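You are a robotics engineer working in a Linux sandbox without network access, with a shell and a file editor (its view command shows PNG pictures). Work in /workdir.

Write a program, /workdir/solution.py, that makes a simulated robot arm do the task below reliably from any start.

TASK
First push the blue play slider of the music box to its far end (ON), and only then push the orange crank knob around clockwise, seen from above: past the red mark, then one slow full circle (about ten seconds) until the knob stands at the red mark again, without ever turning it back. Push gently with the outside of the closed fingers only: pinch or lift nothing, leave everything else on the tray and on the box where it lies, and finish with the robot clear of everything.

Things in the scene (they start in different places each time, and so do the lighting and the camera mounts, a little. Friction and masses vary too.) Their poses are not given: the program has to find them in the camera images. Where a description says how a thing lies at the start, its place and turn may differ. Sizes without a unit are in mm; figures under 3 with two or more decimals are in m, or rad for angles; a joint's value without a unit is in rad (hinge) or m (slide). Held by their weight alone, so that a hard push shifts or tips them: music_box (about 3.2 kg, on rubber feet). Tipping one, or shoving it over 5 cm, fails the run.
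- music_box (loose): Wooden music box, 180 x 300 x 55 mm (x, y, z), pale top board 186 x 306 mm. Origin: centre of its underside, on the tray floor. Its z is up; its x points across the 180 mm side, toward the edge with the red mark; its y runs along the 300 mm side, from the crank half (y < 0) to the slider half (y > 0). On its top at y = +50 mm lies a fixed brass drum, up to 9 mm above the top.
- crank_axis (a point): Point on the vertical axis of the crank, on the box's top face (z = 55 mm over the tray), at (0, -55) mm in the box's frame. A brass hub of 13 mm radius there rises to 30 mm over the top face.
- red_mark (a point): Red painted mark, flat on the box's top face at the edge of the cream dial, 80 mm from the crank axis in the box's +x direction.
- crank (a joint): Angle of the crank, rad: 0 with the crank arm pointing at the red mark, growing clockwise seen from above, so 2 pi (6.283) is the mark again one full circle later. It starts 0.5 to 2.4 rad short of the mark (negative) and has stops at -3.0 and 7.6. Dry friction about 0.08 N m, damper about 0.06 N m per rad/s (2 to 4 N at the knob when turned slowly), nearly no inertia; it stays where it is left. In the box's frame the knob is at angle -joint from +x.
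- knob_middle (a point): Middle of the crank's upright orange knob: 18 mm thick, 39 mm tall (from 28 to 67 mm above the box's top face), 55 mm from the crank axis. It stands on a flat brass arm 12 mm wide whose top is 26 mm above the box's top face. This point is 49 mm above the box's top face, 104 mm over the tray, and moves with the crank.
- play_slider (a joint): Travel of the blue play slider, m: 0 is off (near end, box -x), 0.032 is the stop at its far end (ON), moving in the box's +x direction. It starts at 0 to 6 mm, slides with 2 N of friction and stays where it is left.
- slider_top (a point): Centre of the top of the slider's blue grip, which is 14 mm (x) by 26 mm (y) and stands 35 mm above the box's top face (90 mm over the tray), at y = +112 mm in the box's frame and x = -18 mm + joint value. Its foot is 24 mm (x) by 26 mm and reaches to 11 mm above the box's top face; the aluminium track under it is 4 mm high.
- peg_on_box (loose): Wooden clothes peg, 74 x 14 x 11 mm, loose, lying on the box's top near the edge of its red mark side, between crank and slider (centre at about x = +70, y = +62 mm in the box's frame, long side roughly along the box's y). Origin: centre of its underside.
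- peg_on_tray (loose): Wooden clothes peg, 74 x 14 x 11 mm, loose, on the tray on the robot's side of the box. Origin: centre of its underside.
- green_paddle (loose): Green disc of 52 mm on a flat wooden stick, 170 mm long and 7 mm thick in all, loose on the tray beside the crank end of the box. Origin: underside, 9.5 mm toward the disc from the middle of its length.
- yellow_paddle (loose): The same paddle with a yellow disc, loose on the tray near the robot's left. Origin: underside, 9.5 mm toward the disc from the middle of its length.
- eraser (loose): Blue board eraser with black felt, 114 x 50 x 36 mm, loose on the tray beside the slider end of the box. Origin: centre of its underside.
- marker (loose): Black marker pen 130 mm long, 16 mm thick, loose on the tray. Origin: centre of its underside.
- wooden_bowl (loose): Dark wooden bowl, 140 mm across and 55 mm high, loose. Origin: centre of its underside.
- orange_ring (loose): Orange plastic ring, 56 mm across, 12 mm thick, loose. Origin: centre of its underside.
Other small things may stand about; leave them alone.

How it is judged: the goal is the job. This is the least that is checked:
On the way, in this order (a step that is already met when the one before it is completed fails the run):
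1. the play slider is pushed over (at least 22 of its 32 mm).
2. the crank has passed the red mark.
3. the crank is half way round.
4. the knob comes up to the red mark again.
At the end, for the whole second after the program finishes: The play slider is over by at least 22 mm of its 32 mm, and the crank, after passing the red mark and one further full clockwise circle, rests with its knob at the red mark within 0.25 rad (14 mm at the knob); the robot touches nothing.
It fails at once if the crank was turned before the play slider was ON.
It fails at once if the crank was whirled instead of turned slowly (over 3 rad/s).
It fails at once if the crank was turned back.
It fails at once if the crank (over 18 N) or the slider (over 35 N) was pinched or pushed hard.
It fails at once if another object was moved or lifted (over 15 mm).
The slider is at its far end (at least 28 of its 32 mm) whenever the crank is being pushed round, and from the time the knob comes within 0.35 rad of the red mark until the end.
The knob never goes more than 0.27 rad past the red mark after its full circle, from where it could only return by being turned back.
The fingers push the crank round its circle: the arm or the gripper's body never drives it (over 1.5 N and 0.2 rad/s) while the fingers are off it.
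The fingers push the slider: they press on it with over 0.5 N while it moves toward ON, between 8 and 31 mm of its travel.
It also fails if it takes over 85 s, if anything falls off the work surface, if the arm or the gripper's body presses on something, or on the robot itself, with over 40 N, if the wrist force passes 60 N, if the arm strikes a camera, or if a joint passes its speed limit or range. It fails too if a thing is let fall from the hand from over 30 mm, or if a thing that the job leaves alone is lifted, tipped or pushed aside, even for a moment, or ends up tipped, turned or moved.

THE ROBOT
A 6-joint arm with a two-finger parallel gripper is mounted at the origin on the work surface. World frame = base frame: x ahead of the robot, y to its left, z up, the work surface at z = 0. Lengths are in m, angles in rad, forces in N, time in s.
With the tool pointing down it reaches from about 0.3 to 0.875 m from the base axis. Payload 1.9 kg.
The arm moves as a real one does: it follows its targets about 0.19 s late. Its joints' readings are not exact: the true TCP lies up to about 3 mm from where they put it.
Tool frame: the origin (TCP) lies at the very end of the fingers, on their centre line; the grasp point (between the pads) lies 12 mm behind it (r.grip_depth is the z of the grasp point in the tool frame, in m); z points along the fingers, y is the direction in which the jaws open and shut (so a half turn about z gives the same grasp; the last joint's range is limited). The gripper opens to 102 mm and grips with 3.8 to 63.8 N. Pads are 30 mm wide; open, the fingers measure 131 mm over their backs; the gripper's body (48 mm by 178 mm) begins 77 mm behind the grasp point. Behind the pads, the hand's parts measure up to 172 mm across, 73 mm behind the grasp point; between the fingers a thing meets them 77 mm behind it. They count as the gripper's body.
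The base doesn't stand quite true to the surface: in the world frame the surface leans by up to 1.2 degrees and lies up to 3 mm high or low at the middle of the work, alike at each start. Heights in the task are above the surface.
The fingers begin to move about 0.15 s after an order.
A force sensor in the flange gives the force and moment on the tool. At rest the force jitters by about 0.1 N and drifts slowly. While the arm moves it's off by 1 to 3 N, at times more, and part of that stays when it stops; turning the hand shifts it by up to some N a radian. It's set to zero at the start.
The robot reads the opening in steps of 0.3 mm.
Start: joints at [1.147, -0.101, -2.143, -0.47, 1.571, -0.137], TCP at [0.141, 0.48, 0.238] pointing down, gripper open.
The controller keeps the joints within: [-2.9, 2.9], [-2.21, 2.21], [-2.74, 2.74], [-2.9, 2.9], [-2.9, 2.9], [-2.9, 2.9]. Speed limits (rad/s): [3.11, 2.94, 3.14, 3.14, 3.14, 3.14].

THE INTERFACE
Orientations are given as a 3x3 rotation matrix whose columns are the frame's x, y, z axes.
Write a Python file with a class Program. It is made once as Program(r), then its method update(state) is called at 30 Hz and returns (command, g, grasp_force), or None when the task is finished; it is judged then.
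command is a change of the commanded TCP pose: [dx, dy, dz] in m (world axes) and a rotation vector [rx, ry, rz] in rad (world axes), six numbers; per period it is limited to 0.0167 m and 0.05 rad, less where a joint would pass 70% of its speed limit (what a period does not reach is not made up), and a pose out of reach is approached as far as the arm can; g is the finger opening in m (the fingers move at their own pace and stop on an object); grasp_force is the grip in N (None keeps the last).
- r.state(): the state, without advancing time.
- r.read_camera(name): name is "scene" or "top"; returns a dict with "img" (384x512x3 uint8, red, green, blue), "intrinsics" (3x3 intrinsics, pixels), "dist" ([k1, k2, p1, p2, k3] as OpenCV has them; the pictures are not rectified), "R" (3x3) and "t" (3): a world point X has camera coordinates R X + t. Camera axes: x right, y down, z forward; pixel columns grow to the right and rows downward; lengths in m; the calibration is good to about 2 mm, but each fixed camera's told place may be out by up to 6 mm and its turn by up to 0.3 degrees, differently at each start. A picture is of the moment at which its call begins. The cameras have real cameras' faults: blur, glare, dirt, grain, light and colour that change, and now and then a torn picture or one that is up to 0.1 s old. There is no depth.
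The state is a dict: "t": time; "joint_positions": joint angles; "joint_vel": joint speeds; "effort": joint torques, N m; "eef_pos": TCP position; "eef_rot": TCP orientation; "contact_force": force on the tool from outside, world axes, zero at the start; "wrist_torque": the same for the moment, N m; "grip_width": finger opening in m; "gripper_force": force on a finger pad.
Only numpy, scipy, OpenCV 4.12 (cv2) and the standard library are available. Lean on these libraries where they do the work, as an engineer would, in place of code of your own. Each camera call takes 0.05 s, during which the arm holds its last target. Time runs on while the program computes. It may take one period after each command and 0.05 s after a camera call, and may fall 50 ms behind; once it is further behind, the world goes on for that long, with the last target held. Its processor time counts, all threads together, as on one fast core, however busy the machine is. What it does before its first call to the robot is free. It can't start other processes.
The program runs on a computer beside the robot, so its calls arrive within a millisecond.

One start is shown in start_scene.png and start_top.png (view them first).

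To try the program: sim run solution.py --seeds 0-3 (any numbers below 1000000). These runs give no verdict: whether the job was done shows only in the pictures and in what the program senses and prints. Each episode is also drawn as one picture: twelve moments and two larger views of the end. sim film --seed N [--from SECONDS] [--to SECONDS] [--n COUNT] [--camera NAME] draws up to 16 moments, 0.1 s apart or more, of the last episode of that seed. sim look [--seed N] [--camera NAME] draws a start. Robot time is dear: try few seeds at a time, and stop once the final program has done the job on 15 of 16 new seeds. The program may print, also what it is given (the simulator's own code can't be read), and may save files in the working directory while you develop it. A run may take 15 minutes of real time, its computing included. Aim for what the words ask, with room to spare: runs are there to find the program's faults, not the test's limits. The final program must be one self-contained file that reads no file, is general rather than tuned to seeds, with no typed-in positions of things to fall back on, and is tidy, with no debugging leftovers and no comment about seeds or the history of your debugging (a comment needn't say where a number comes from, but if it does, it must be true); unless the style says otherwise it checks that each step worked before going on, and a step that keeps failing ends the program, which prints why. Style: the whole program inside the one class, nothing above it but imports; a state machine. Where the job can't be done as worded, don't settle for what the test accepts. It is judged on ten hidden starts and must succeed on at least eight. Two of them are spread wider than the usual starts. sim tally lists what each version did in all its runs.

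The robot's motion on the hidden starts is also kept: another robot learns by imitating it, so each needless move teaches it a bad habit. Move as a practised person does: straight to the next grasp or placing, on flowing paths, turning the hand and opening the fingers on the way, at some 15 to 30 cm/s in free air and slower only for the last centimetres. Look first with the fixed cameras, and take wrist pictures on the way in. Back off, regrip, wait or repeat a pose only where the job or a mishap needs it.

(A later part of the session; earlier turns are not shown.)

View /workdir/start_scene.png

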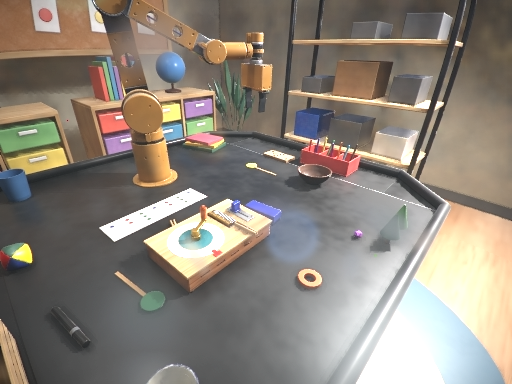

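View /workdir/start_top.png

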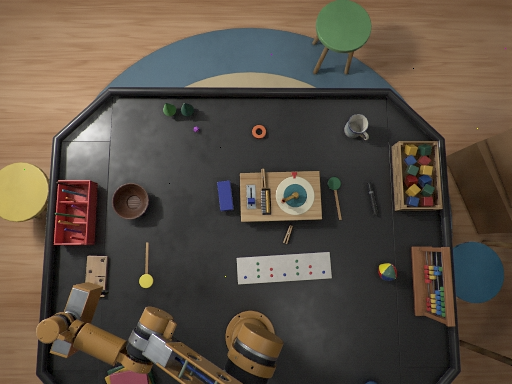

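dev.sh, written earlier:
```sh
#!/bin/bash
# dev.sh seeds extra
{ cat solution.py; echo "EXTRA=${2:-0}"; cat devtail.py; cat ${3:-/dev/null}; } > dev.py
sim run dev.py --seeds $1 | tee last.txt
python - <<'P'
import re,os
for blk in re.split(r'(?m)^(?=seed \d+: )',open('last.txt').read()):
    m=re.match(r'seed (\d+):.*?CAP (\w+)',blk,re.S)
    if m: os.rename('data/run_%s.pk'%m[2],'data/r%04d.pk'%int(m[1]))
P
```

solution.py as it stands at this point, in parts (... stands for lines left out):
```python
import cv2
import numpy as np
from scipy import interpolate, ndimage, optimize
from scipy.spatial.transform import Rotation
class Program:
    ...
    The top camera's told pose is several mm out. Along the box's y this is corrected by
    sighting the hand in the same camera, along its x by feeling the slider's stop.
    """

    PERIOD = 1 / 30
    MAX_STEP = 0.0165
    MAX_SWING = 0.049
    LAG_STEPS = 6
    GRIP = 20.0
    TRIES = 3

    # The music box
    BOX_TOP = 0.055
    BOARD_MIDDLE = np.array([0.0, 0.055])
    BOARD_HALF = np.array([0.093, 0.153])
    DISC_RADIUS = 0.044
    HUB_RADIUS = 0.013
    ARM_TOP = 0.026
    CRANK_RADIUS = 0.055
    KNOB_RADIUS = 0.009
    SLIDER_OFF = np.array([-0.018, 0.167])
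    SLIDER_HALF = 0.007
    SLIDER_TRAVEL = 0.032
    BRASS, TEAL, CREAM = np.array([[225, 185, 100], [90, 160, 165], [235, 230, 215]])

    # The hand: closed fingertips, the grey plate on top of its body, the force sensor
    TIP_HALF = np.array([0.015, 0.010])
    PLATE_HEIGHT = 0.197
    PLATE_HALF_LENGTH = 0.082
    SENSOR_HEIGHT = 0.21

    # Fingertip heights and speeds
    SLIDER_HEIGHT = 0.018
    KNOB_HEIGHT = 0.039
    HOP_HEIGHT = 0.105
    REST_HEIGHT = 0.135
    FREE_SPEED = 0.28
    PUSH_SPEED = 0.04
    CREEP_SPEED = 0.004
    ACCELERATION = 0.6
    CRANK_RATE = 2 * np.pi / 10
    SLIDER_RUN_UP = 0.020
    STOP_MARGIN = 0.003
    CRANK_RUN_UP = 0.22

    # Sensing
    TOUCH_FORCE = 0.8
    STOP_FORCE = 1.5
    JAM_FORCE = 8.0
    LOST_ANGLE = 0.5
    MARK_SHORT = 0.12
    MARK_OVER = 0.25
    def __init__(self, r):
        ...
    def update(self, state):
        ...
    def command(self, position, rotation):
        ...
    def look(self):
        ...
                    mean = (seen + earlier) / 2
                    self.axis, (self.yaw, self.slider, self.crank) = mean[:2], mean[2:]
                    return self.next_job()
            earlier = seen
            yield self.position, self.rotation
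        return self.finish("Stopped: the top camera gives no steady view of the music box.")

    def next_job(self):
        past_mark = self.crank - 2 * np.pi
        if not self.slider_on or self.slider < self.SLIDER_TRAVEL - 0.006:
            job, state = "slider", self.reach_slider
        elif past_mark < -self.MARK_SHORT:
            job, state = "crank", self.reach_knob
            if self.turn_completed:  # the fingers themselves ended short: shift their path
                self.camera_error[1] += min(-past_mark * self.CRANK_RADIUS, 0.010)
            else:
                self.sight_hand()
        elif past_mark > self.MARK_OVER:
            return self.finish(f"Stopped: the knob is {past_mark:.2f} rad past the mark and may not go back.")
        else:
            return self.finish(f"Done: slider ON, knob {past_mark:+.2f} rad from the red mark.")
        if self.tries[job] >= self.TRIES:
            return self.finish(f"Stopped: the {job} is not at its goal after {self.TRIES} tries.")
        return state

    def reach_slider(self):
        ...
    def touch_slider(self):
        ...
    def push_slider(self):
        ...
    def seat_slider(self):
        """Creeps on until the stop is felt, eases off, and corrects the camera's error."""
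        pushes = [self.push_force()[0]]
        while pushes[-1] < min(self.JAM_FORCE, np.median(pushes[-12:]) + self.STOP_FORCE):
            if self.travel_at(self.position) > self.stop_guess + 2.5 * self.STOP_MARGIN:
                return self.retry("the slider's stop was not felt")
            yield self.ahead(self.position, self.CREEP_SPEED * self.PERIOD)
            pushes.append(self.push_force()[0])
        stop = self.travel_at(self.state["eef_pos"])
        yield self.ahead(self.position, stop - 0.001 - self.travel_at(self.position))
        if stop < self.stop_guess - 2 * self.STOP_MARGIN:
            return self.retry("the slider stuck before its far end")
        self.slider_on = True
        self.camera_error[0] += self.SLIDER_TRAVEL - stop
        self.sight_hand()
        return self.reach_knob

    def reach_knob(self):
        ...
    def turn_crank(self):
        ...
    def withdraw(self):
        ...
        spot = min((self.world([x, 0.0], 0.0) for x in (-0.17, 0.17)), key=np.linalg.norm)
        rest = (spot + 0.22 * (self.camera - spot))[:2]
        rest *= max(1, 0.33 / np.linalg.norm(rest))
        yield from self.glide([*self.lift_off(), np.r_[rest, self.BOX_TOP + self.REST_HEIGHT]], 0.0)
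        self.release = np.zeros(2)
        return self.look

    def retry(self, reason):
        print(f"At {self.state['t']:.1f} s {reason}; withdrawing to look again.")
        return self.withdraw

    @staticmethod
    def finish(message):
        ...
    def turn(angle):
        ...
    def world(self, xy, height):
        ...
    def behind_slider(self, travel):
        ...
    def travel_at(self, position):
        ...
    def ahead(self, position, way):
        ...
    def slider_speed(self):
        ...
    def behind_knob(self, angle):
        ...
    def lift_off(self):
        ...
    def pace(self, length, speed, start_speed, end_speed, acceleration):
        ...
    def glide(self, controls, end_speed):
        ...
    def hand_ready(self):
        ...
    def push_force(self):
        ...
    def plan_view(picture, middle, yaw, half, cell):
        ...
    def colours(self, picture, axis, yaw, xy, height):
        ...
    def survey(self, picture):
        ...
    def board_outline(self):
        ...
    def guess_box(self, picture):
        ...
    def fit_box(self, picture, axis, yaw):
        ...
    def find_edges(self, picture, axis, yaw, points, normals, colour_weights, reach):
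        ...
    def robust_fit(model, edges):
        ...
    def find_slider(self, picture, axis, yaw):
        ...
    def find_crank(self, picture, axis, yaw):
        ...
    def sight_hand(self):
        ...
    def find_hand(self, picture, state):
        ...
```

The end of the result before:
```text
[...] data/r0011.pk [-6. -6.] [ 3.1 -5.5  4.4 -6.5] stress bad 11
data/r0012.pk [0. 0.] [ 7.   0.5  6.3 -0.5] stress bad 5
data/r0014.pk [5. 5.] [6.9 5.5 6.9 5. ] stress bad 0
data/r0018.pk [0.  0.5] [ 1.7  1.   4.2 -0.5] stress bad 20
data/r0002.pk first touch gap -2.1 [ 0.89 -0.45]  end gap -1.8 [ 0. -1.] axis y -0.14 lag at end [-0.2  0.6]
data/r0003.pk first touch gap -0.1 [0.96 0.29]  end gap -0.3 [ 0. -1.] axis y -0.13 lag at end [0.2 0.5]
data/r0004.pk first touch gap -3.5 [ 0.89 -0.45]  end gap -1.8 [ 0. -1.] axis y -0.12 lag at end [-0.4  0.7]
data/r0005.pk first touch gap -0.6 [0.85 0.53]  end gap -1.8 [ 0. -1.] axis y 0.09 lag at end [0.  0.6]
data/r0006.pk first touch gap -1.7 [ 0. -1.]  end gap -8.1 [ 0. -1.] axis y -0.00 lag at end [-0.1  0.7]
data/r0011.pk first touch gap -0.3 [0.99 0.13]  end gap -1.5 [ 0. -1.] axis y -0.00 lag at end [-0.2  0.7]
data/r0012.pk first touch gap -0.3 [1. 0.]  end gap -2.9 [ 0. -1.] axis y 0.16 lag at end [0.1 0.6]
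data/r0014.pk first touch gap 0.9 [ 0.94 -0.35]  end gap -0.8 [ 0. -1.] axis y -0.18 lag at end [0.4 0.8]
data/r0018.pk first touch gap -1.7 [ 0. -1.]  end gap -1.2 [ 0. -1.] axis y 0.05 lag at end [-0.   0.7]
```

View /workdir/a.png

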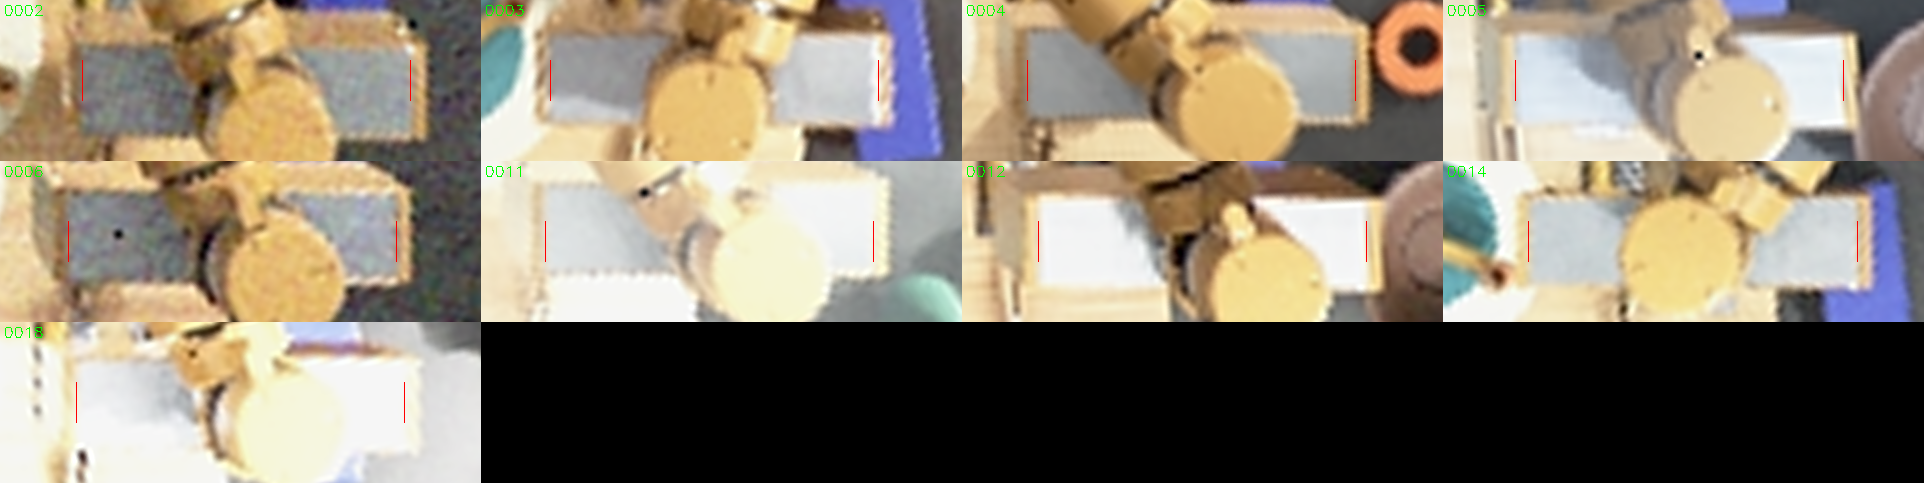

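```bash
cd /workdir; python - <<'E'
s=open('solution.py').read()
def rep(a,b):
    global s
    assert s.count(a)==1,a
    s=s.replace(a,b)
rep("self.stop_guess + 2.5 * self.STOP_MARGIN","self.stop_guess + 3 * self.STOP_MARGIN")
rep('''    def next_job(self):
''','''    def next_job(self):
        """The state that does what is still to do, or None when finished or out of tries."""
''')
rep('''            if self.turn_completed:  # the fingers themselves ended short: shift their path
                self.camera_error[1] += min(-past_mark * self.CRANK_RADIUS, 0.010)
            else:
                self.sight_hand()
''','''            self.correct_crank_path(-past_mark)
''')
rep('''    def retry(self, reason):''','''    def correct_crank_path(self, shortfall):
        """Before another try: shifts a path that ended short, or else sights the hand afresh."""
        if self.turn_completed:
            self.camera_error[1] += min(shortfall * self.CRANK_RADIUS, 0.010)
        else:
            self.sight_hand()

    def retry(self, reason):''')
rep("    # Sensing\n","    # Forces at the fingertips (N) and tolerances on the crank (rad)\n")
rep("    # Fingertip heights and speeds\n","    # Fingertip heights, speeds and run-ups\n")
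rep("    LAG_STEPS = 6\n","    LAG_STEPS = 6  # periods by which the arm trails its target\n")
rep("    CRANK_RUN_UP = 0.22\n","    CRANK_RUN_UP = 0.22  # rad\n")
open('solution.py','w').write(s)
E
cat solution.py; awk 'length>120' solution.py
```

```text
import cv2
import numpy as np
from scipy import interpolate, ndimage, optimize
from scipy.spatial.transform import Rotation


class Program:
    """Switches the music box on, then pushes its crank round to the red mark.

    States: look -> reach_slider -> touch_slider -> push_slider -> seat_slider -> reach_knob
    -> turn_crank -> withdraw -> look. A step that fails goes to withdraw, and look then decides
    what is left to do. Each state is a generator that yields one TCP pose per period and
    returns the next state, or None to end the program.

    Box coordinates have the box's axes and their origin on the crank axis; heights count
    from the box's top face. The hand keeps the box's heading, since the wrist cannot follow
    the crank all the way round, and the knob passes round the closed fingertips instead.

    The top camera's told pose is several mm out. Along the box's y this is corrected by
    sighting the hand in the same camera, along its x by feeling the slider's stop.
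    """

    PERIOD = 1 / 30
    MAX_STEP = 0.0165
    MAX_SWING = 0.049
    LAG_STEPS = 6  # periods by which the arm trails its target
    GRIP = 20.0
    TRIES = 3

    # The music box
    BOX_TOP = 0.055
    BOARD_MIDDLE = np.array([0.0, 0.055])
    BOARD_HALF = np.array([0.093, 0.153])
    DISC_RADIUS = 0.044
    HUB_RADIUS = 0.013
    ARM_TOP = 0.026
    CRANK_RADIUS = 0.055
    KNOB_RADIUS = 0.009
    SLIDER_OFF = np.array([-0.018, 0.167])
    SLIDER_HALF = 0.007
    SLIDER_TRAVEL = 0.032
    BRASS, TEAL, CREAM = np.array([[225, 185, 100], [90, 160, 165], [235, 230, 215]])

    # The hand: closed fingertips, the grey plate on top of its body, the force sensor
    TIP_HALF = np.array([0.015, 0.010])
    PLATE_HEIGHT = 0.197
    PLATE_HALF_LENGTH = 0.082
    SENSOR_HEIGHT = 0.21

    # Fingertip heights, speeds and run-ups
    SLIDER_HEIGHT = 0.018
    KNOB_HEIGHT = 0.039
    HOP_HEIGHT = 0.105
    REST_HEIGHT = 0.135
    FREE_SPEED = 0.28
    PUSH_SPEED = 0.04
    CREEP_SPEED = 0.004
    ACCELERATION = 0.6
    CRANK_RATE = 2 * np.pi / 10
    SLIDER_RUN_UP = 0.020
    STOP_MARGIN = 0.003
    CRANK_RUN_UP = 0.22  # rad

    # Forces at the fingertips (N) and tolerances on the crank (rad)
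    TOUCH_FORCE = 0.8
    STOP_FORCE = 1.5
    JAM_FORCE = 8.0
    LOST_ANGLE = 0.5
    MARK_SHORT = 0.12
    MARK_OVER = 0.25

    def __init__(self, r):
        self.r = r
        self.state = r.state()
        self.position = np.array(self.state["eef_pos"])
        self.rotation = Rotation.from_matrix(self.state["eef_rot"])
        self.axis = self.yaw = self.slider = self.camera = None
        self.crank = -np.pi / 2  # only selects the turn in which the seen angle is counted
        self.camera_error = np.zeros(2)  # seen minus true place, box axes
        self.free_moments = []
        self.stop_guess = None  # where the slider's stop is expected, as slider travel
        self.release = np.zeros(2)  # the way back from the last contact, box axes
        self.slider_on = self.turn_completed = False
        self.tries = {"slider": 0, "crank": 0}
        self.step = self.look()

    def update(self, state):
        self.state = state
        while self.step is not None:
            try:
                return self.command(*next(self.step)), 0.0, self.GRIP
            except StopIteration as end:
                self.step = end.value() if end.value else None
        return None

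    def command(self, position, rotation):
        move = position - self.position
        move *= self.MAX_STEP / max(self.MAX_STEP, np.linalg.norm(move))
        swing = (rotation * self.rotation.inv()).as_rotvec()
        swing *= self.MAX_SWING / max(self.MAX_SWING, np.linalg.norm(swing))
        self.position = self.position + move
        self.rotation = Rotation.from_rotvec(swing) * self.rotation
        return np.r_[move, swing]

    # ---------------------------------------------------------------- states

    def look(self):
        """Measures box, slider and crank until two pictures agree, and picks the next job."""
        earlier = None
        for _ in range(12):
            seen = self.survey(self.r.read_camera("top"))
            if seen is not None and earlier is not None:
                if np.all(abs(seen - earlier) < [0.002, 0.002, 0.02, 0.003, 0.06]):
                    mean = (seen + earlier) / 2
                    self.axis, (self.yaw, self.slider, self.crank) = mean[:2], mean[2:]
                    return self.next_job()
            earlier = seen
            yield self.position, self.rotation
        return self.finish("Stopped: the top camera gives no steady view of the music box.")

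    def next_job(self):
        """The state that does what is still to do, or None when finished or out of tries."""
        past_mark = self.crank - 2 * np.pi
        if not self.slider_on or self.slider < self.SLIDER_TRAVEL - 0.006:
            job, state = "slider", self.reach_slider
        elif past_mark < -self.MARK_SHORT:
            job, state = "crank", self.reach_knob
            self.correct_crank_path(-past_mark)
        elif past_mark > self.MARK_OVER:
            return self.finish(f"Stopped: the knob is {past_mark:.2f} rad past the mark and may not go back.")
        else:
            return self.finish(f"Done: slider ON, knob {past_mark:+.2f} rad from the red mark.")
        if self.tries[job] >= self.TRIES:
            return self.finish(f"Stopped: the {job} is not at its goal after {self.TRIES} tries.")
        return state

    def reach_slider(self):
        self.tries["slider"] += 1
        travel = self.slider - self.SLIDER_RUN_UP
        goal = self.world(self.behind_slider(travel), self.SLIDER_HEIGHT)
        low = self.world(self.behind_slider(travel - 0.015), self.SLIDER_HEIGHT)
        high = low + [0, 0, 0.12]
        yield from self.glide([high, high, low, goal], self.slider_speed())
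        if not self.hand_ready():
            return self.retry("the closed fingers did not arrive behind the slider")
        return self.touch_slider

    def touch_slider(self):
        """Runs up to the slider; where it is first felt tells where its stop will be."""
        self.free_moments, self.release = [], np.array([-1.0, 0.0])
        untouched = self.travel_at(self.state["eef_pos"])
        while self.push_force()[0] < self.TOUCH_FORCE:
            untouched = self.travel_at(self.state["eef_pos"])
            if untouched > self.slider + self.SLIDER_RUN_UP:
                return self.retry("the fingers missed the slider")
            yield self.ahead(self.position, self.slider_speed() * self.PERIOD)
        self.stop_guess = untouched + self.SLIDER_TRAVEL - self.slider
        return self.push_slider

    def push_slider(self):
        start, speed = self.position, self.slider_speed()
        way = self.stop_guess - self.STOP_MARGIN - self.travel_at(start)
        for s in self.pace(way, speed, speed, self.CREEP_SPEED, 0.3):
            if self.push_force()[0] > self.JAM_FORCE:
                break
            yield self.ahead(start, s)
        return self.seat_slider

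    def seat_slider(self):
        """Creeps on until the stop is felt, eases off, and corrects the camera's error."""
        pushes = [self.push_force()[0]]
        while pushes[-1] < min(self.JAM_FORCE, np.median(pushes[-12:]) + self.STOP_FORCE):
            if self.travel_at(self.position) > self.stop_guess + 3 * self.STOP_MARGIN:
                return self.retry("the slider's stop was not felt")
            yield self.ahead(self.position, self.CREEP_SPEED * self.PERIOD)
            pushes.append(self.push_force()[0])
        stop = self.travel_at(self.state["eef_pos"])
        yield self.ahead(self.position, stop - 0.001 - self.travel_at(self.position))
        if stop < self.stop_guess - 2 * self.STOP_MARGIN:
            return self.retry("the slider stuck before its far end")
        self.slider_on = True
        self.camera_error[0] += self.SLIDER_TRAVEL - stop
        self.sight_hand()
        return self.reach_knob

    def reach_knob(self):
        self.tries["crank"] += 1
        self.turn_completed = False
        start = self.crank - self.CRANK_RUN_UP
        goal = self.world(self.behind_knob(start), self.KNOB_HEIGHT)
        low = self.world(self.behind_knob(start - 0.2), self.KNOB_HEIGHT)
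        high = np.r_[low[:2], self.BOX_TOP + self.HOP_HEIGHT]
        yield from self.glide([*self.lift_off(), high, high, high, low, goal], self.CRANK_RATE * self.CRANK_RADIUS)
        if not self.hand_ready():
            return self.retry("the closed fingers did not arrive behind the knob")
        return self.turn_crank

    def turn_crank(self):
        """Leads the fingers round to the mark and feels all the way that the knob goes along."""
        start = self.crank - self.CRANK_RUN_UP
        angles = [start + s for s in self.pace(2 * np.pi - start, self.CRANK_RATE, self.CRANK_RATE, 0.0, 1.5)]
        angles += angles[-1:] * self.LAG_STEPS
        self.free_moments = []
        for i, angle in enumerate(angles):
            reached = angles[max(0, i - self.LAG_STEPS)]
            self.release = self.turn(-reached)[:, 1]
            force = self.push_force()
            if -force @ self.release > self.TOUCH_FORCE / 2:
                self.crank = max(self.crank, reached)
            if np.linalg.norm(force) > self.JAM_FORCE:
                yield self.state["eef_pos"], self.rotation
                return self.retry("the crank resists too much")
            if reached > self.crank + self.LOST_ANGLE:
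                self.release = np.zeros(2)
                return self.retry("the fingers lost the knob")
            yield self.world(self.behind_knob(angle), self.KNOB_HEIGHT), self.rotation
        self.turn_completed = self.crank > 2 * np.pi - self.MARK_SHORT
        return self.withdraw

    def withdraw(self):
        """Lifts off and draws back towards the base, out of the top camera's view of the box."""
        spot = min((self.world([x, 0.0], 0.0) for x in (-0.17, 0.17)), key=np.linalg.norm)
        rest = (spot + 0.22 * (self.camera - spot))[:2]
        rest *= max(1, 0.33 / np.linalg.norm(rest))
        yield from self.glide([*self.lift_off(), np.r_[rest, self.BOX_TOP + self.REST_HEIGHT]], 0.0)
        self.release = np.zeros(2)
        return self.look

    def correct_crank_path(self, shortfall):
        """Before another try: shifts a path that ended short, or else sights the hand afresh."""
        if self.turn_completed:
            self.camera_error[1] += min(shortfall * self.CRANK_RADIUS, 0.010)
        else:
            self.sight_hand()

    def retry(self, reason):
        print(f"At {self.state['t']:.1f} s {reason}; withdrawing to look again.")
        return self.withdraw

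    @staticmethod
    def finish(message):
        print(message)

    # ---------------------------------------------------------------- geometry and motion

    @staticmethod
    def turn(angle):
        return np.array([[np.cos(angle), -np.sin(angle)], [np.sin(angle), np.cos(angle)]])

    def world(self, xy, height):
        return np.r_[self.axis + self.turn(self.yaw) @ (xy - self.camera_error), self.BOX_TOP + height]

    def behind_slider(self, travel):
        """Where the TCP is when the fingers touch the slider at this travel."""
        return self.SLIDER_OFF + [travel - self.SLIDER_HALF - self.TIP_HALF[0], 0]

    def travel_at(self, position):
        """The slider travel that belongs to this TCP position."""
        return (position - self.world(self.behind_slider(0.0), 0.0))[:2] @ self.turn(self.yaw)[:, 0]

    def ahead(self, position, way):
        """The pose this far from a position in the slider's direction."""
        return position + np.r_[way * self.turn(self.yaw)[:, 0], 0], self.rotation

    def slider_speed(self):
        """Slow enough for the lagging arm to brake within the slider's remaining travel."""
        return np.clip(1.8 * (self.SLIDER_TRAVEL - self.slider - self.STOP_MARGIN), self.CREEP_SPEED, self.PUSH_SPEED)

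    def behind_knob(self, angle):
        """Where the TCP is when the fingers touch the knob squarely from behind at this angle.

        The contact slides along each face of the fingertips while that face is nearly square
        to the push, and a little early, so that the knob never has to climb a steep face.
        """
        outward, backward = self.turn(-angle).T
        corner = self.TIP_HALF * np.tanh(2.5 * self.turn(-angle - 0.25)[:, 1])
        return (self.CRANK_RADIUS + 0.001) * outward + self.KNOB_RADIUS * backward + corner

    def lift_off(self):
        """Control points that lead back from the last contact and up over the knob's height."""
        back = self.position + np.r_[0.014 * self.turn(self.yaw) @ self.release, 0]
        up = np.r_[back[:2], max(back[2], self.BOX_TOP + self.HOP_HEIGHT)]
        return [back, up, up, up]

    def pace(self, length, speed, start_speed, end_speed, acceleration):
        """Yields the way covered after each period; it brakes more softly than it starts."""
        s, v = 0.0, start_speed
        while s < length:
            braking = np.sqrt(end_speed**2 + 1.4 * acceleration * (length - s))
            v = min(speed, v + acceleration * self.PERIOD, braking)
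            s = min(length, s + v * self.PERIOD)
            yield s

    def glide(self, controls, end_speed):
        """Follows a Bezier curve and turns the hand to the box's heading on the way."""
        curve = interpolate.BPoly(np.array([self.position, *controls])[:, None], [0, 1])
        u = np.linspace(0, 1, 300)
        arc = np.r_[0, np.linalg.norm(np.diff(curve(u), axis=0), axis=1).cumsum()]
        start = self.rotation
        heading = (self.yaw + np.pi / 2) % np.pi - np.pi / 2
        swing = (Rotation.from_euler("xz", [np.pi, heading]) * start.inv()).as_rotvec()
        turning_limit = 0.6 * self.MAX_SWING / self.PERIOD * arc[-1] / max(np.linalg.norm(swing), 1e-3)
        for s in self.pace(arc[-1], min(self.FREE_SPEED, turning_limit), 0.0, end_speed, self.ACCELERATION):
            share = 1 - (1 - s / arc[-1]) ** 1.5
            yield curve(np.interp(s, arc, u)), Rotation.from_rotvec(share * swing) * start

    def hand_ready(self):
        return self.state["grip_width"] < 0.003 and np.linalg.norm(self.state["eef_pos"] - self.position) < 0.04

    def push_force(self):
        """Level force of the fingertips, box axes, from the wrist moment (steadier than the force).

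        The first readings of each run-up, before any contact, serve as the zero.
        """
        if len(self.free_moments) < self.LAG_STEPS:
            self.free_moments.append(self.state["wrist_torque"])
        moment = self.state["wrist_torque"] - np.median(self.free_moments, axis=0)
        return self.turn(-self.yaw) @ [moment[1], -moment[0]] / self.SENSOR_HEIGHT

    # ---------------------------------------------------------------- vision

    @staticmethod
    def plan_view(picture, middle, yaw, half, cell):
        """Rectifies a level patch; rows run along the patch's x, columns along its y."""
        ex, ey = np.array([np.cos(yaw), np.sin(yaw), 0]), np.array([-np.sin(yaw), np.cos(yaw), 0])
        R, corner = picture["R"], middle - half[0] * ex - half[1] * ey
        to_camera = np.c_[R @ ey * cell, R @ ex * cell, R @ corner + picture["t"]]
        size = round(2 * half[1] / cell) + 1, round(2 * half[0] / cell) + 1
        maps = cv2.initUndistortRectifyMap(
            picture["intrinsics"], picture["dist"], np.linalg.inv(to_camera), np.eye(3), size, cv2.CV_32FC1)
        return cv2.remap(picture["img"], *maps, cv2.INTER_CUBIC).astype(np.float32)

    def colours(self, picture, axis, yaw, xy, height):
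        """The picture's colours at an array of points in box coordinates."""
        flat = axis + xy.reshape(-1, 2) @ self.turn(yaw).T
        points = np.c_[flat, np.full(len(flat), self.BOX_TOP + height)]
        pixels, _ = cv2.projectPoints(
            points, cv2.Rodrigues(picture["R"])[0], picture["t"], picture["intrinsics"], picture["dist"])
        rgb = cv2.remap(picture["img"], pixels.astype(np.float32), None, cv2.INTER_CUBIC)
        return rgb.reshape(*xy.shape[:-1], 3).astype(float)

    def survey(self, picture):
        """Crank axis (x, y), box yaw, slider travel and crank angle, or None if no box is seen."""
        self.camera = -picture["R"].T @ picture["t"]
        box = self.fit_box(picture, *self.guess_box(picture))
        if box is None:
            return None
        return np.r_[box[0], box[1], self.find_slider(picture, *box), self.find_crank(picture, *box)]

    def board_outline(self):
        along = np.linspace(-0.88, 0.88, 18)[:, None]
        sides = np.array([[1, 0], [0, 1], [-1, 0], [0, -1]])
        points = np.concatenate([side + along * side[::-1] for side in sides])
        return self.BOARD_MIDDLE + points * self.BOARD_HALF, np.repeat(sides, len(along), axis=0)

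    def guess_box(self, picture):
        """Searches the arm's reach for a teal disc in a pale dial that has the board around it."""
        cell, middle, half = 0.004, np.array([0.55, 0.0]), np.array([0.35, 0.62])
        view = self.plan_view(picture, np.r_[middle, self.BOX_TOP], 0.0, half, cell)
        rim = 15
        radius = np.hypot(*np.mgrid[-rim:rim + 1, -rim:rim + 1])[..., None] * cell
        template = np.select([radius < self.HUB_RADIUS, radius < self.DISC_RADIUS], [self.BRASS, self.TEAL], self.CREAM)
        score = cv2.matchTemplate(view, template.astype(np.float32), cv2.TM_CCOEFF_NORMED)
        peaks = np.argwhere(score == ndimage.maximum_filter(score, 15))
        peaks = peaks[np.argsort(-score[tuple(peaks.T)])[:4]]

        outline, normals = self.board_outline()
        inside_outside = np.array([outline - 0.009 * normals, outline + 0.009 * normals])[:, ::2]
        yaws = np.arange(-np.pi, np.pi, 0.06)
        probes = np.array([inside_outside @ self.turn(yaw).T for yaw in yaws])
        guesses = []
        for peak in peaks:
            axis = middle - half + (peak + rim) * cell
            red = self.colours(picture, axis, 0.0, probes, 0.0)[..., 0]
            contrast = np.clip(red[:, 0] - red[:, 1], -60, 60).mean(1)
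            guesses.append((contrast.max() * score[tuple(peak)], axis, yaws[contrast.argmax()]))
        return max(guesses, key=lambda guess: guess[0])[1:]

    def fit_box(self, picture, axis, yaw):
        """Refines the pose on the board's edges, and the axis on the disc's rim where that is clear."""
        outline, normals = self.board_outline()
        lever = outline[:, 0] * normals[:, 1] - outline[:, 1] * normals[:, 0]
        spokes = np.array([self.turn(angle)[:, 0] for angle in np.arange(48) * np.pi / 24])
        for reach in (0.012, 0.006):
            edges = self.find_edges(picture, axis, yaw, outline, normals, [0.5, 0.5, 0], reach)
            board, board_share = self.robust_fit(np.c_[normals, lever], edges)
            edges = self.find_edges(picture, axis, yaw, self.DISC_RADIUS * spokes, spokes, [-1, 0, 0], reach)
            rim, rim_share = self.robust_fit(spokes, edges)
            shift = rim[:2] if rim_share > 0.8 else board[:2]
            axis, yaw = axis + self.turn(yaw) @ shift, yaw + board[2]
        return (axis, yaw) if board_share > 0.6 and rim_share > 0.3 else None

    def find_edges(self, picture, axis, yaw, points, normals, colour_weights, reach):
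        """How far along each normal the weighted colour falls most steeply."""
        steps = np.arange(-reach, reach, 0.0005)
        xy = points[:, None] + steps[:, None] * normals[:, None]
        profiles = self.colours(picture, axis, yaw, xy, 0.0) @ colour_weights
        return steps[ndimage.gaussian_filter1d(profiles, 3, axis=1, order=1, mode="nearest").argmin(1)]

    @staticmethod
    def robust_fit(model, edges):
        """Linear fit with a common offset for blur; also gives the share of edges that agree."""
        model = np.c_[model, np.ones(len(edges))]
        fit = optimize.least_squares(
            lambda p: model @ p - edges, np.zeros(model.shape[1]), lambda p: model, loss="cauchy", f_scale=0.001)
        return fit.x, np.mean(abs(fit.fun) < 0.002)

    def find_slider(self, picture, axis, yaw):
        travels = np.arange(-0.015, self.SLIDER_TRAVEL + 0.015, 0.0005)
        xy = self.SLIDER_OFF + np.stack(np.meshgrid(travels, np.linspace(-0.008, 0.008, 5)), -1)
        rgb = self.colours(picture, axis, yaw, xy, 0.022).mean(0)
        blue = ndimage.gaussian_filter1d(rgb[:, 2] - rgb[:, 0], 12)
        return np.clip(travels[blue.argmax()], 0, self.SLIDER_TRAVEL)

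    def find_crank(self, picture, axis, yaw):
        """Angle of the brass arm over the teal disc, within half a turn of the last known angle."""
        angles = self.crank + np.arange(-np.pi, np.pi, 0.01)
        xy = np.linspace(0.020, 0.040, 6)[:, None, None] * np.c_[np.cos(angles), -np.sin(angles)]
        rgb = self.colours(picture, axis, yaw, xy, self.ARM_TOP).mean(0)
        return angles[ndimage.gaussian_filter1d(rgb[:, 0] - rgb[:, 2], 12, mode="wrap").argmax()]

    def sight_hand(self):
        """Sets the camera's error along the box's y once two pictures of the hand agree."""
        earlier = None
        for _ in range(6):
            state = self.r.state()
            error = self.find_hand(self.r.read_camera("top"), state)
            if error is not None and earlier is not None and abs(error - earlier) < 0.002:
                self.camera_error[1] = (error + earlier) / 2
                return
            earlier = error
        print("The hand is not seen steadily; going on with the camera's told pose.")

    def find_hand(self, picture, state):
        """Shift along the box's y at which the hand's grey plate ends in its tan rims, or None."""
        plate = state["eef_pos"] - self.PLATE_HEIGHT * state["eef_rot"][:, 2]
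        middle, _ = self.ahead(plate, self.camera_error[0])
        cell, half = 0.0005, (0.015, 0.110)
        profile = self.plan_view(picture, middle, self.yaw, half, cell).mean(0)
        y = np.linspace(-half[1], half[1], len(profile))
        slope = ndimage.gaussian_filter1d(profile[:, 0] - profile[:, 2], 3, order=1)
        shifts = np.arange(-0.016, 0.016, cell / 2)
        rims = [end * np.interp(shifts + end * self.PLATE_HALF_LENGTH, y, slope) for end in (1, -1)]
        score = np.sqrt(np.maximum(0, rims)).sum(0)
        return shifts[score.argmax()] if score.max() > 2.0 else None
```

```bash
cd /workdir; sim run solution.py --seeds 1000-1007
```

```text
seed 1000: ran (22.03 s)
  peaks (forces smoothed over 0.04 s; joint_speed as a share of its limit): {'wrist_N': 8.75, 'joint_speed': 0.27}
  printed:
    Done: slider ON, knob -0.04 rad from the red mark.
seed 1001: ran (24.2 s)
  peaks (forces smoothed over 0.04 s; joint_speed as a share of its limit): {'wrist_N': 6.7, 'joint_speed': 0.33}
  printed:
    Done: slider ON, knob -0.00 rad from the red mark.
seed 1002: ran (23.37 s)
  peaks (forces smoothed over 0.04 s; joint_speed as a share of its limit): {'wrist_N': 8.36, 'joint_speed': 0.31}
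  printed:
    Done: slider ON, knob -0.01 rad from the red mark.
seed 1003: ran (22.1 s)
  peaks (forces smoothed over 0.04 s; joint_speed as a share of its limit): {'wrist_N': 8.29, 'joint_speed': 0.3}
  printed:
    Done: slider ON, knob -0.04 rad from the red mark.
seed 1004: ran (22.27 s)
  peaks (forces smoothed over 0.04 s; joint_speed as a share of its limit): {'wrist_N': 8.73, 'joint_speed': 0.31}
  printed:
    Done: slider ON, knob -0.04 rad from the red mark.
seed 1005: ran (21.23 s)
  peaks (forces smoothed over 0.04 s; joint_speed as a share of its limit): {'wrist_N': 8.85, 'joint_speed': 0.32}
  printed:
    Done: slider ON, knob -0.05 rad from the red mark.
seed 1006: ran (21.5 s)
  peaks (forces smoothed over 0.04 s; joint_speed as a share of its limit): {'wrist_N': 8.88, 'joint_speed': 0.29}
  printed:
    Done: slider ON, knob -0.01 rad from the red mark.
seed 1007: ran (21.9 s)
  peaks (forces smoothed over 0.04 s; joint_speed as a share of its limit): {'wrist_N': 9.43, 'joint_speed': 0.34}
  printed:
    Done: slider ON, knob -0.02 rad from the red mark.
seed 1000 drawn, picture: /workdir/pics/film_41_1000.png
seed 1001 drawn, picture: /workdir/pics/film_41_1001.png
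seed 1002 drawn, picture: /workdir/pics/film_41_1002.png
seed 1003 drawn, picture: /workdir/pics/film_41_1003.png
seed 1004 drawn, picture: /workdir/pics/film_41_1004.png
seed 1005 drawn, picture: /workdir/pics/film_41_1005.png
seed 1006 drawn, picture: /workdir/pics/film_41_1006.png
seed 1007 drawn, picture: /workdir/pics/film_41_1007.png
8 run
```

```bash
cd /workdir; sim run solution.py --seeds 1008-1015 | grep -v drawn
cat > ends.py <<'E'
import cv2,glob,numpy as np,subprocess,re
T=[]
for s in range(1000,1016):
    e=cv2.imread(sorted(glob.glob('pics/film_*_%d.png'%s))[-1])[675:,:600]
    a=cv2.imread(re.search(r'(/\S+png)',subprocess.run(['sim','look','--seed',str(s),'--camera','top'],capture_output=True,text=True).stdout)[1])
    a=cv2.resize(a,e.shape[1::-1],interpolation=cv2.INTER_CUBIC)
    t=cv2.resize(np.hstack([a[120:330,150:450],e[120:330,150:450]]),None,fx=1.1,fy=1.1,interpolation=cv2.INTER_CUBIC); cv2.putText(t,str(s),(3,15),0,.5,(0,255,0)); T.append(t)
T+=[T[0]*0]*2
cv2.imwrite('a.png',np.vstack([np.hstack(T[i:i+3]) for i in range(0,18,3)]))
E
python ends.py; sim film --seed 1007 --from 5.5 --to 19.5 --n 16
```

View /workdir/a.png

```text
seed 1008: ran (20.63 s)
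  peaks (forces smoothed over 0.04 s; joint_speed as a share of its limit): {'wrist_N': 8.39, 'joint_speed': 0.27}
  printed:
    Done: slider ON, knob -0.01 rad from the red mark.
seed 1009: ran (21.37 s)
  peaks (forces smoothed over 0.04 s; joint_speed as a share of its limit): {'wrist_N': 9.52, 'joint_speed': 0.27}
  printed:
    Done: slider ON, knob -0.01 rad from the red mark.
seed 1010: ran (21.4 s)
  peaks (forces smoothed over 0.04 s; joint_speed as a share of its limit): {'wrist_N': 8.13, 'joint_speed': 0.27}
  printed:
    Done: slider ON, knob -0.02 rad from the red mark.
seed 1011: ran (23.63 s)
  peaks (forces smoothed over 0.04 s; joint_speed as a share of its limit): {'wrist_N': 6.26, 'joint_speed': 0.26}
  printed:
    Done: slider ON, knob -0.04 rad from the red mark.
seed 1012: ran (22.03 s)
  peaks (forces smoothed over 0.04 s; joint_speed as a share of its limit): {'wrist_N': 8.31, 'joint_speed': 0.29}
  printed:
    Done: slider ON, knob -0.03 rad from the red mark.
seed 1013: ran (22.57 s)
  peaks (forces smoothed over 0.04 s; joint_speed as a share of its limit): {'wrist_N': 8.96, 'joint_speed': 0.27}
  printed:
    Done: slider ON, knob -0.01 rad from the red mark.
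seed 1014: ran (23.1 s)
  peaks (forces smoothed over 0.04 s; joint_speed as a share of its limit): {'wrist_N': 8.34, 'joint_speed': 0.26}
  printed:
    Done: slider ON, knob -0.05 rad from the red mark.
seed 1015: ran (24.33 s)
  peaks (forces smoothed over 0.04 s; joint_speed as a share of its limit): {'wrist_N': 7.1, 'joint_speed': 0.27}
  printed:
    Done: slider ON, knob -0.03 rad from the red mark.
8 run
picture: /workdir/pics/part_0_1007.png
```

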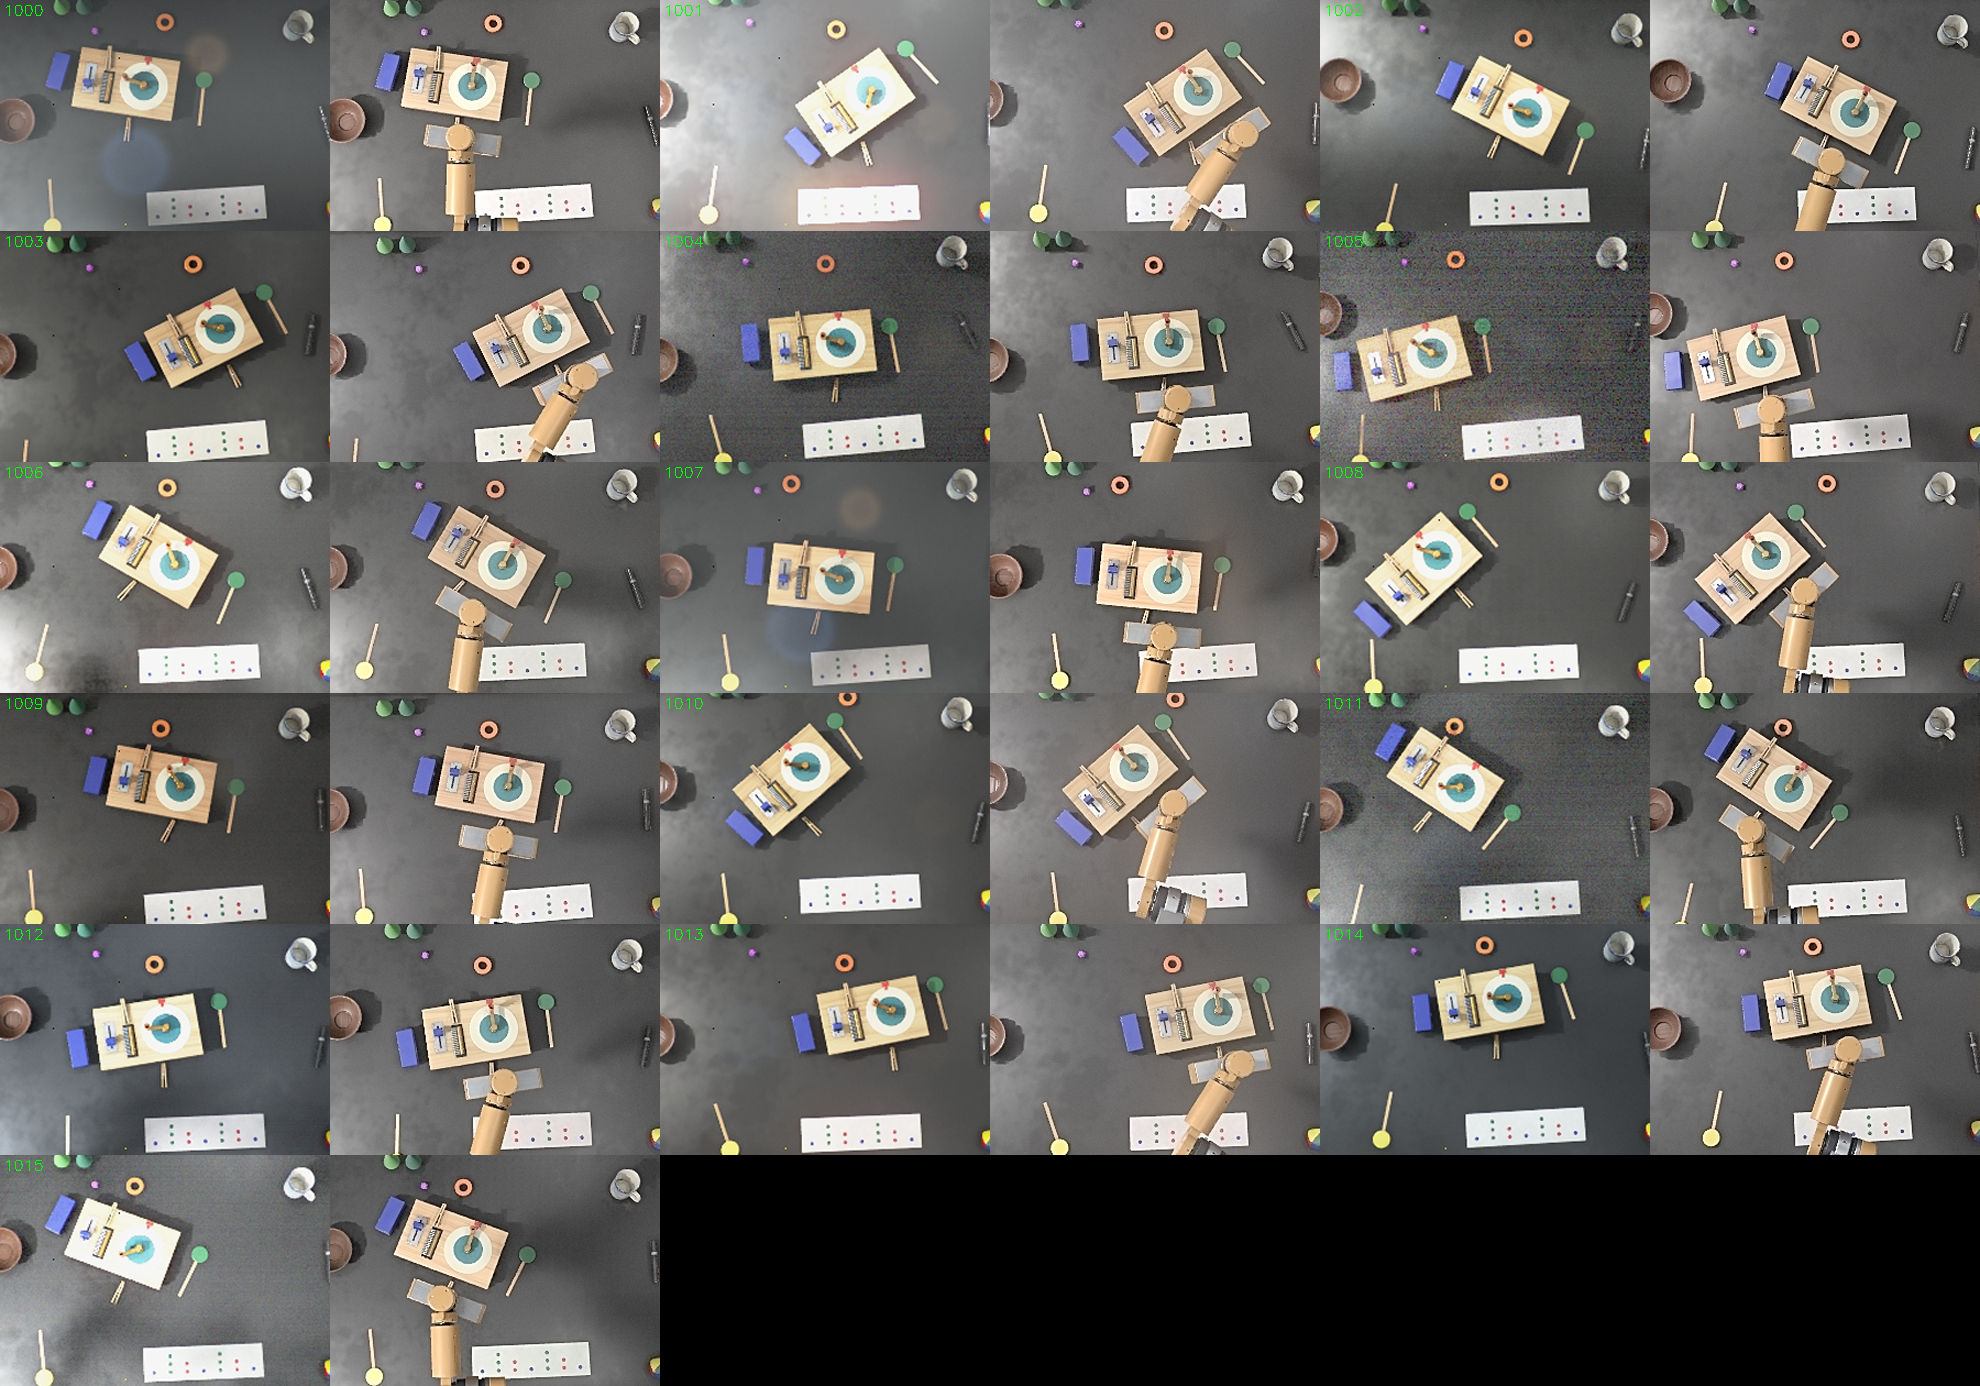

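View /workdir/pics/part_0_1007.png

```bash
cd /workdir; sim tally; mkdir -p dev; mv cap.py rename.py viewcrop.py exp?.py v1.py pv.py perc.py kin.py devtail.py dev.py dev.sh off.py lg.py hv.py sl.py summ.py paths.py clr.py stress.py hq.py st2.py fault.py gap.py ends.py last.txt a.png b.png o_*.png data dev/; rm -rf __pycache__; ls
```

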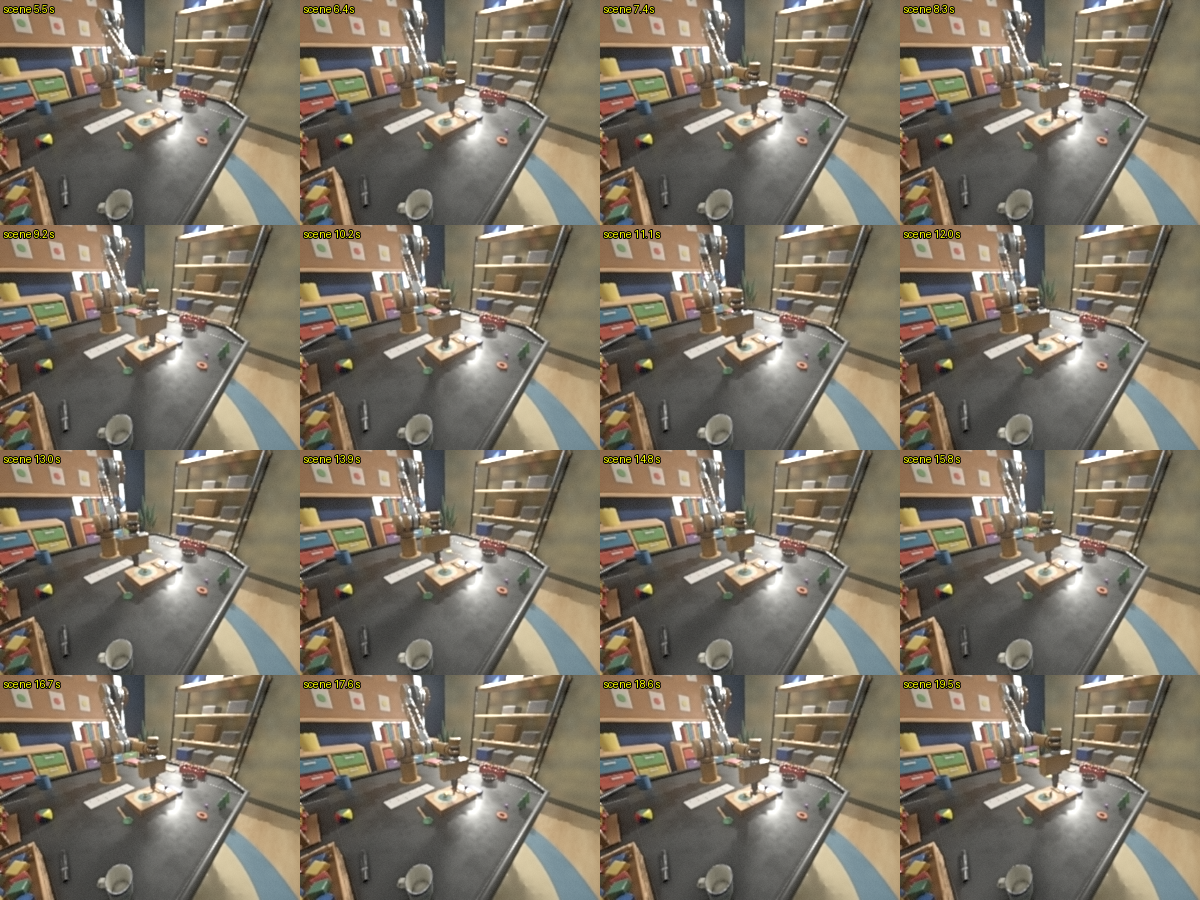

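```text
version 1, cap.py: 4 runs, on seeds 0-3; peak wrist force 0 N, highest fall 0 mm, largest shift of a thing to be left alone 0 mm
version 2, cap.py: 16 runs, on seeds 4-19; peak wrist force 0 N, highest fall 0 mm, largest shift of a thing to be left alone 0 mm
version 3, exp1.py: 1 runs, on seeds 13; peak wrist force 1 N, highest fall 0 mm, largest shift of a thing to be left alone 0 mm
version 4, dev.py: 2 runs, on seeds 0-1; peak wrist force 25 N, highest fall 0 mm, largest shift of a thing to be left alone 0 mm
version 5, exp2.py: 1 runs, on seeds 13; peak wrist force 25 N, highest fall 0 mm, largest shift of a thing to be left alone 0 mm
version 6, dev.py: 4 runs, on seeds 2-5; peak wrist force 9 N, highest fall 0 mm, largest shift of a thing to be left alone 0 mm
version 7, dev.py: 1 runs, on seeds 6; peak wrist force 10 N, highest fall 0 mm, largest shift of a thing to be left alone 0 mm
version 8, dev.py: 4 runs, on seeds 11-12,14,18; peak wrist force 8 N, highest fall 0 mm, largest shift of a thing to be left alone 0 mm
version 9, solution.py as it stands: 16 runs, on seeds 1000-1015; peak wrist force 10 N, highest fall 0 mm, largest shift of a thing to be left alone 0 mm
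dev
pics
solution.py
start_scene.png
start_top.png
```

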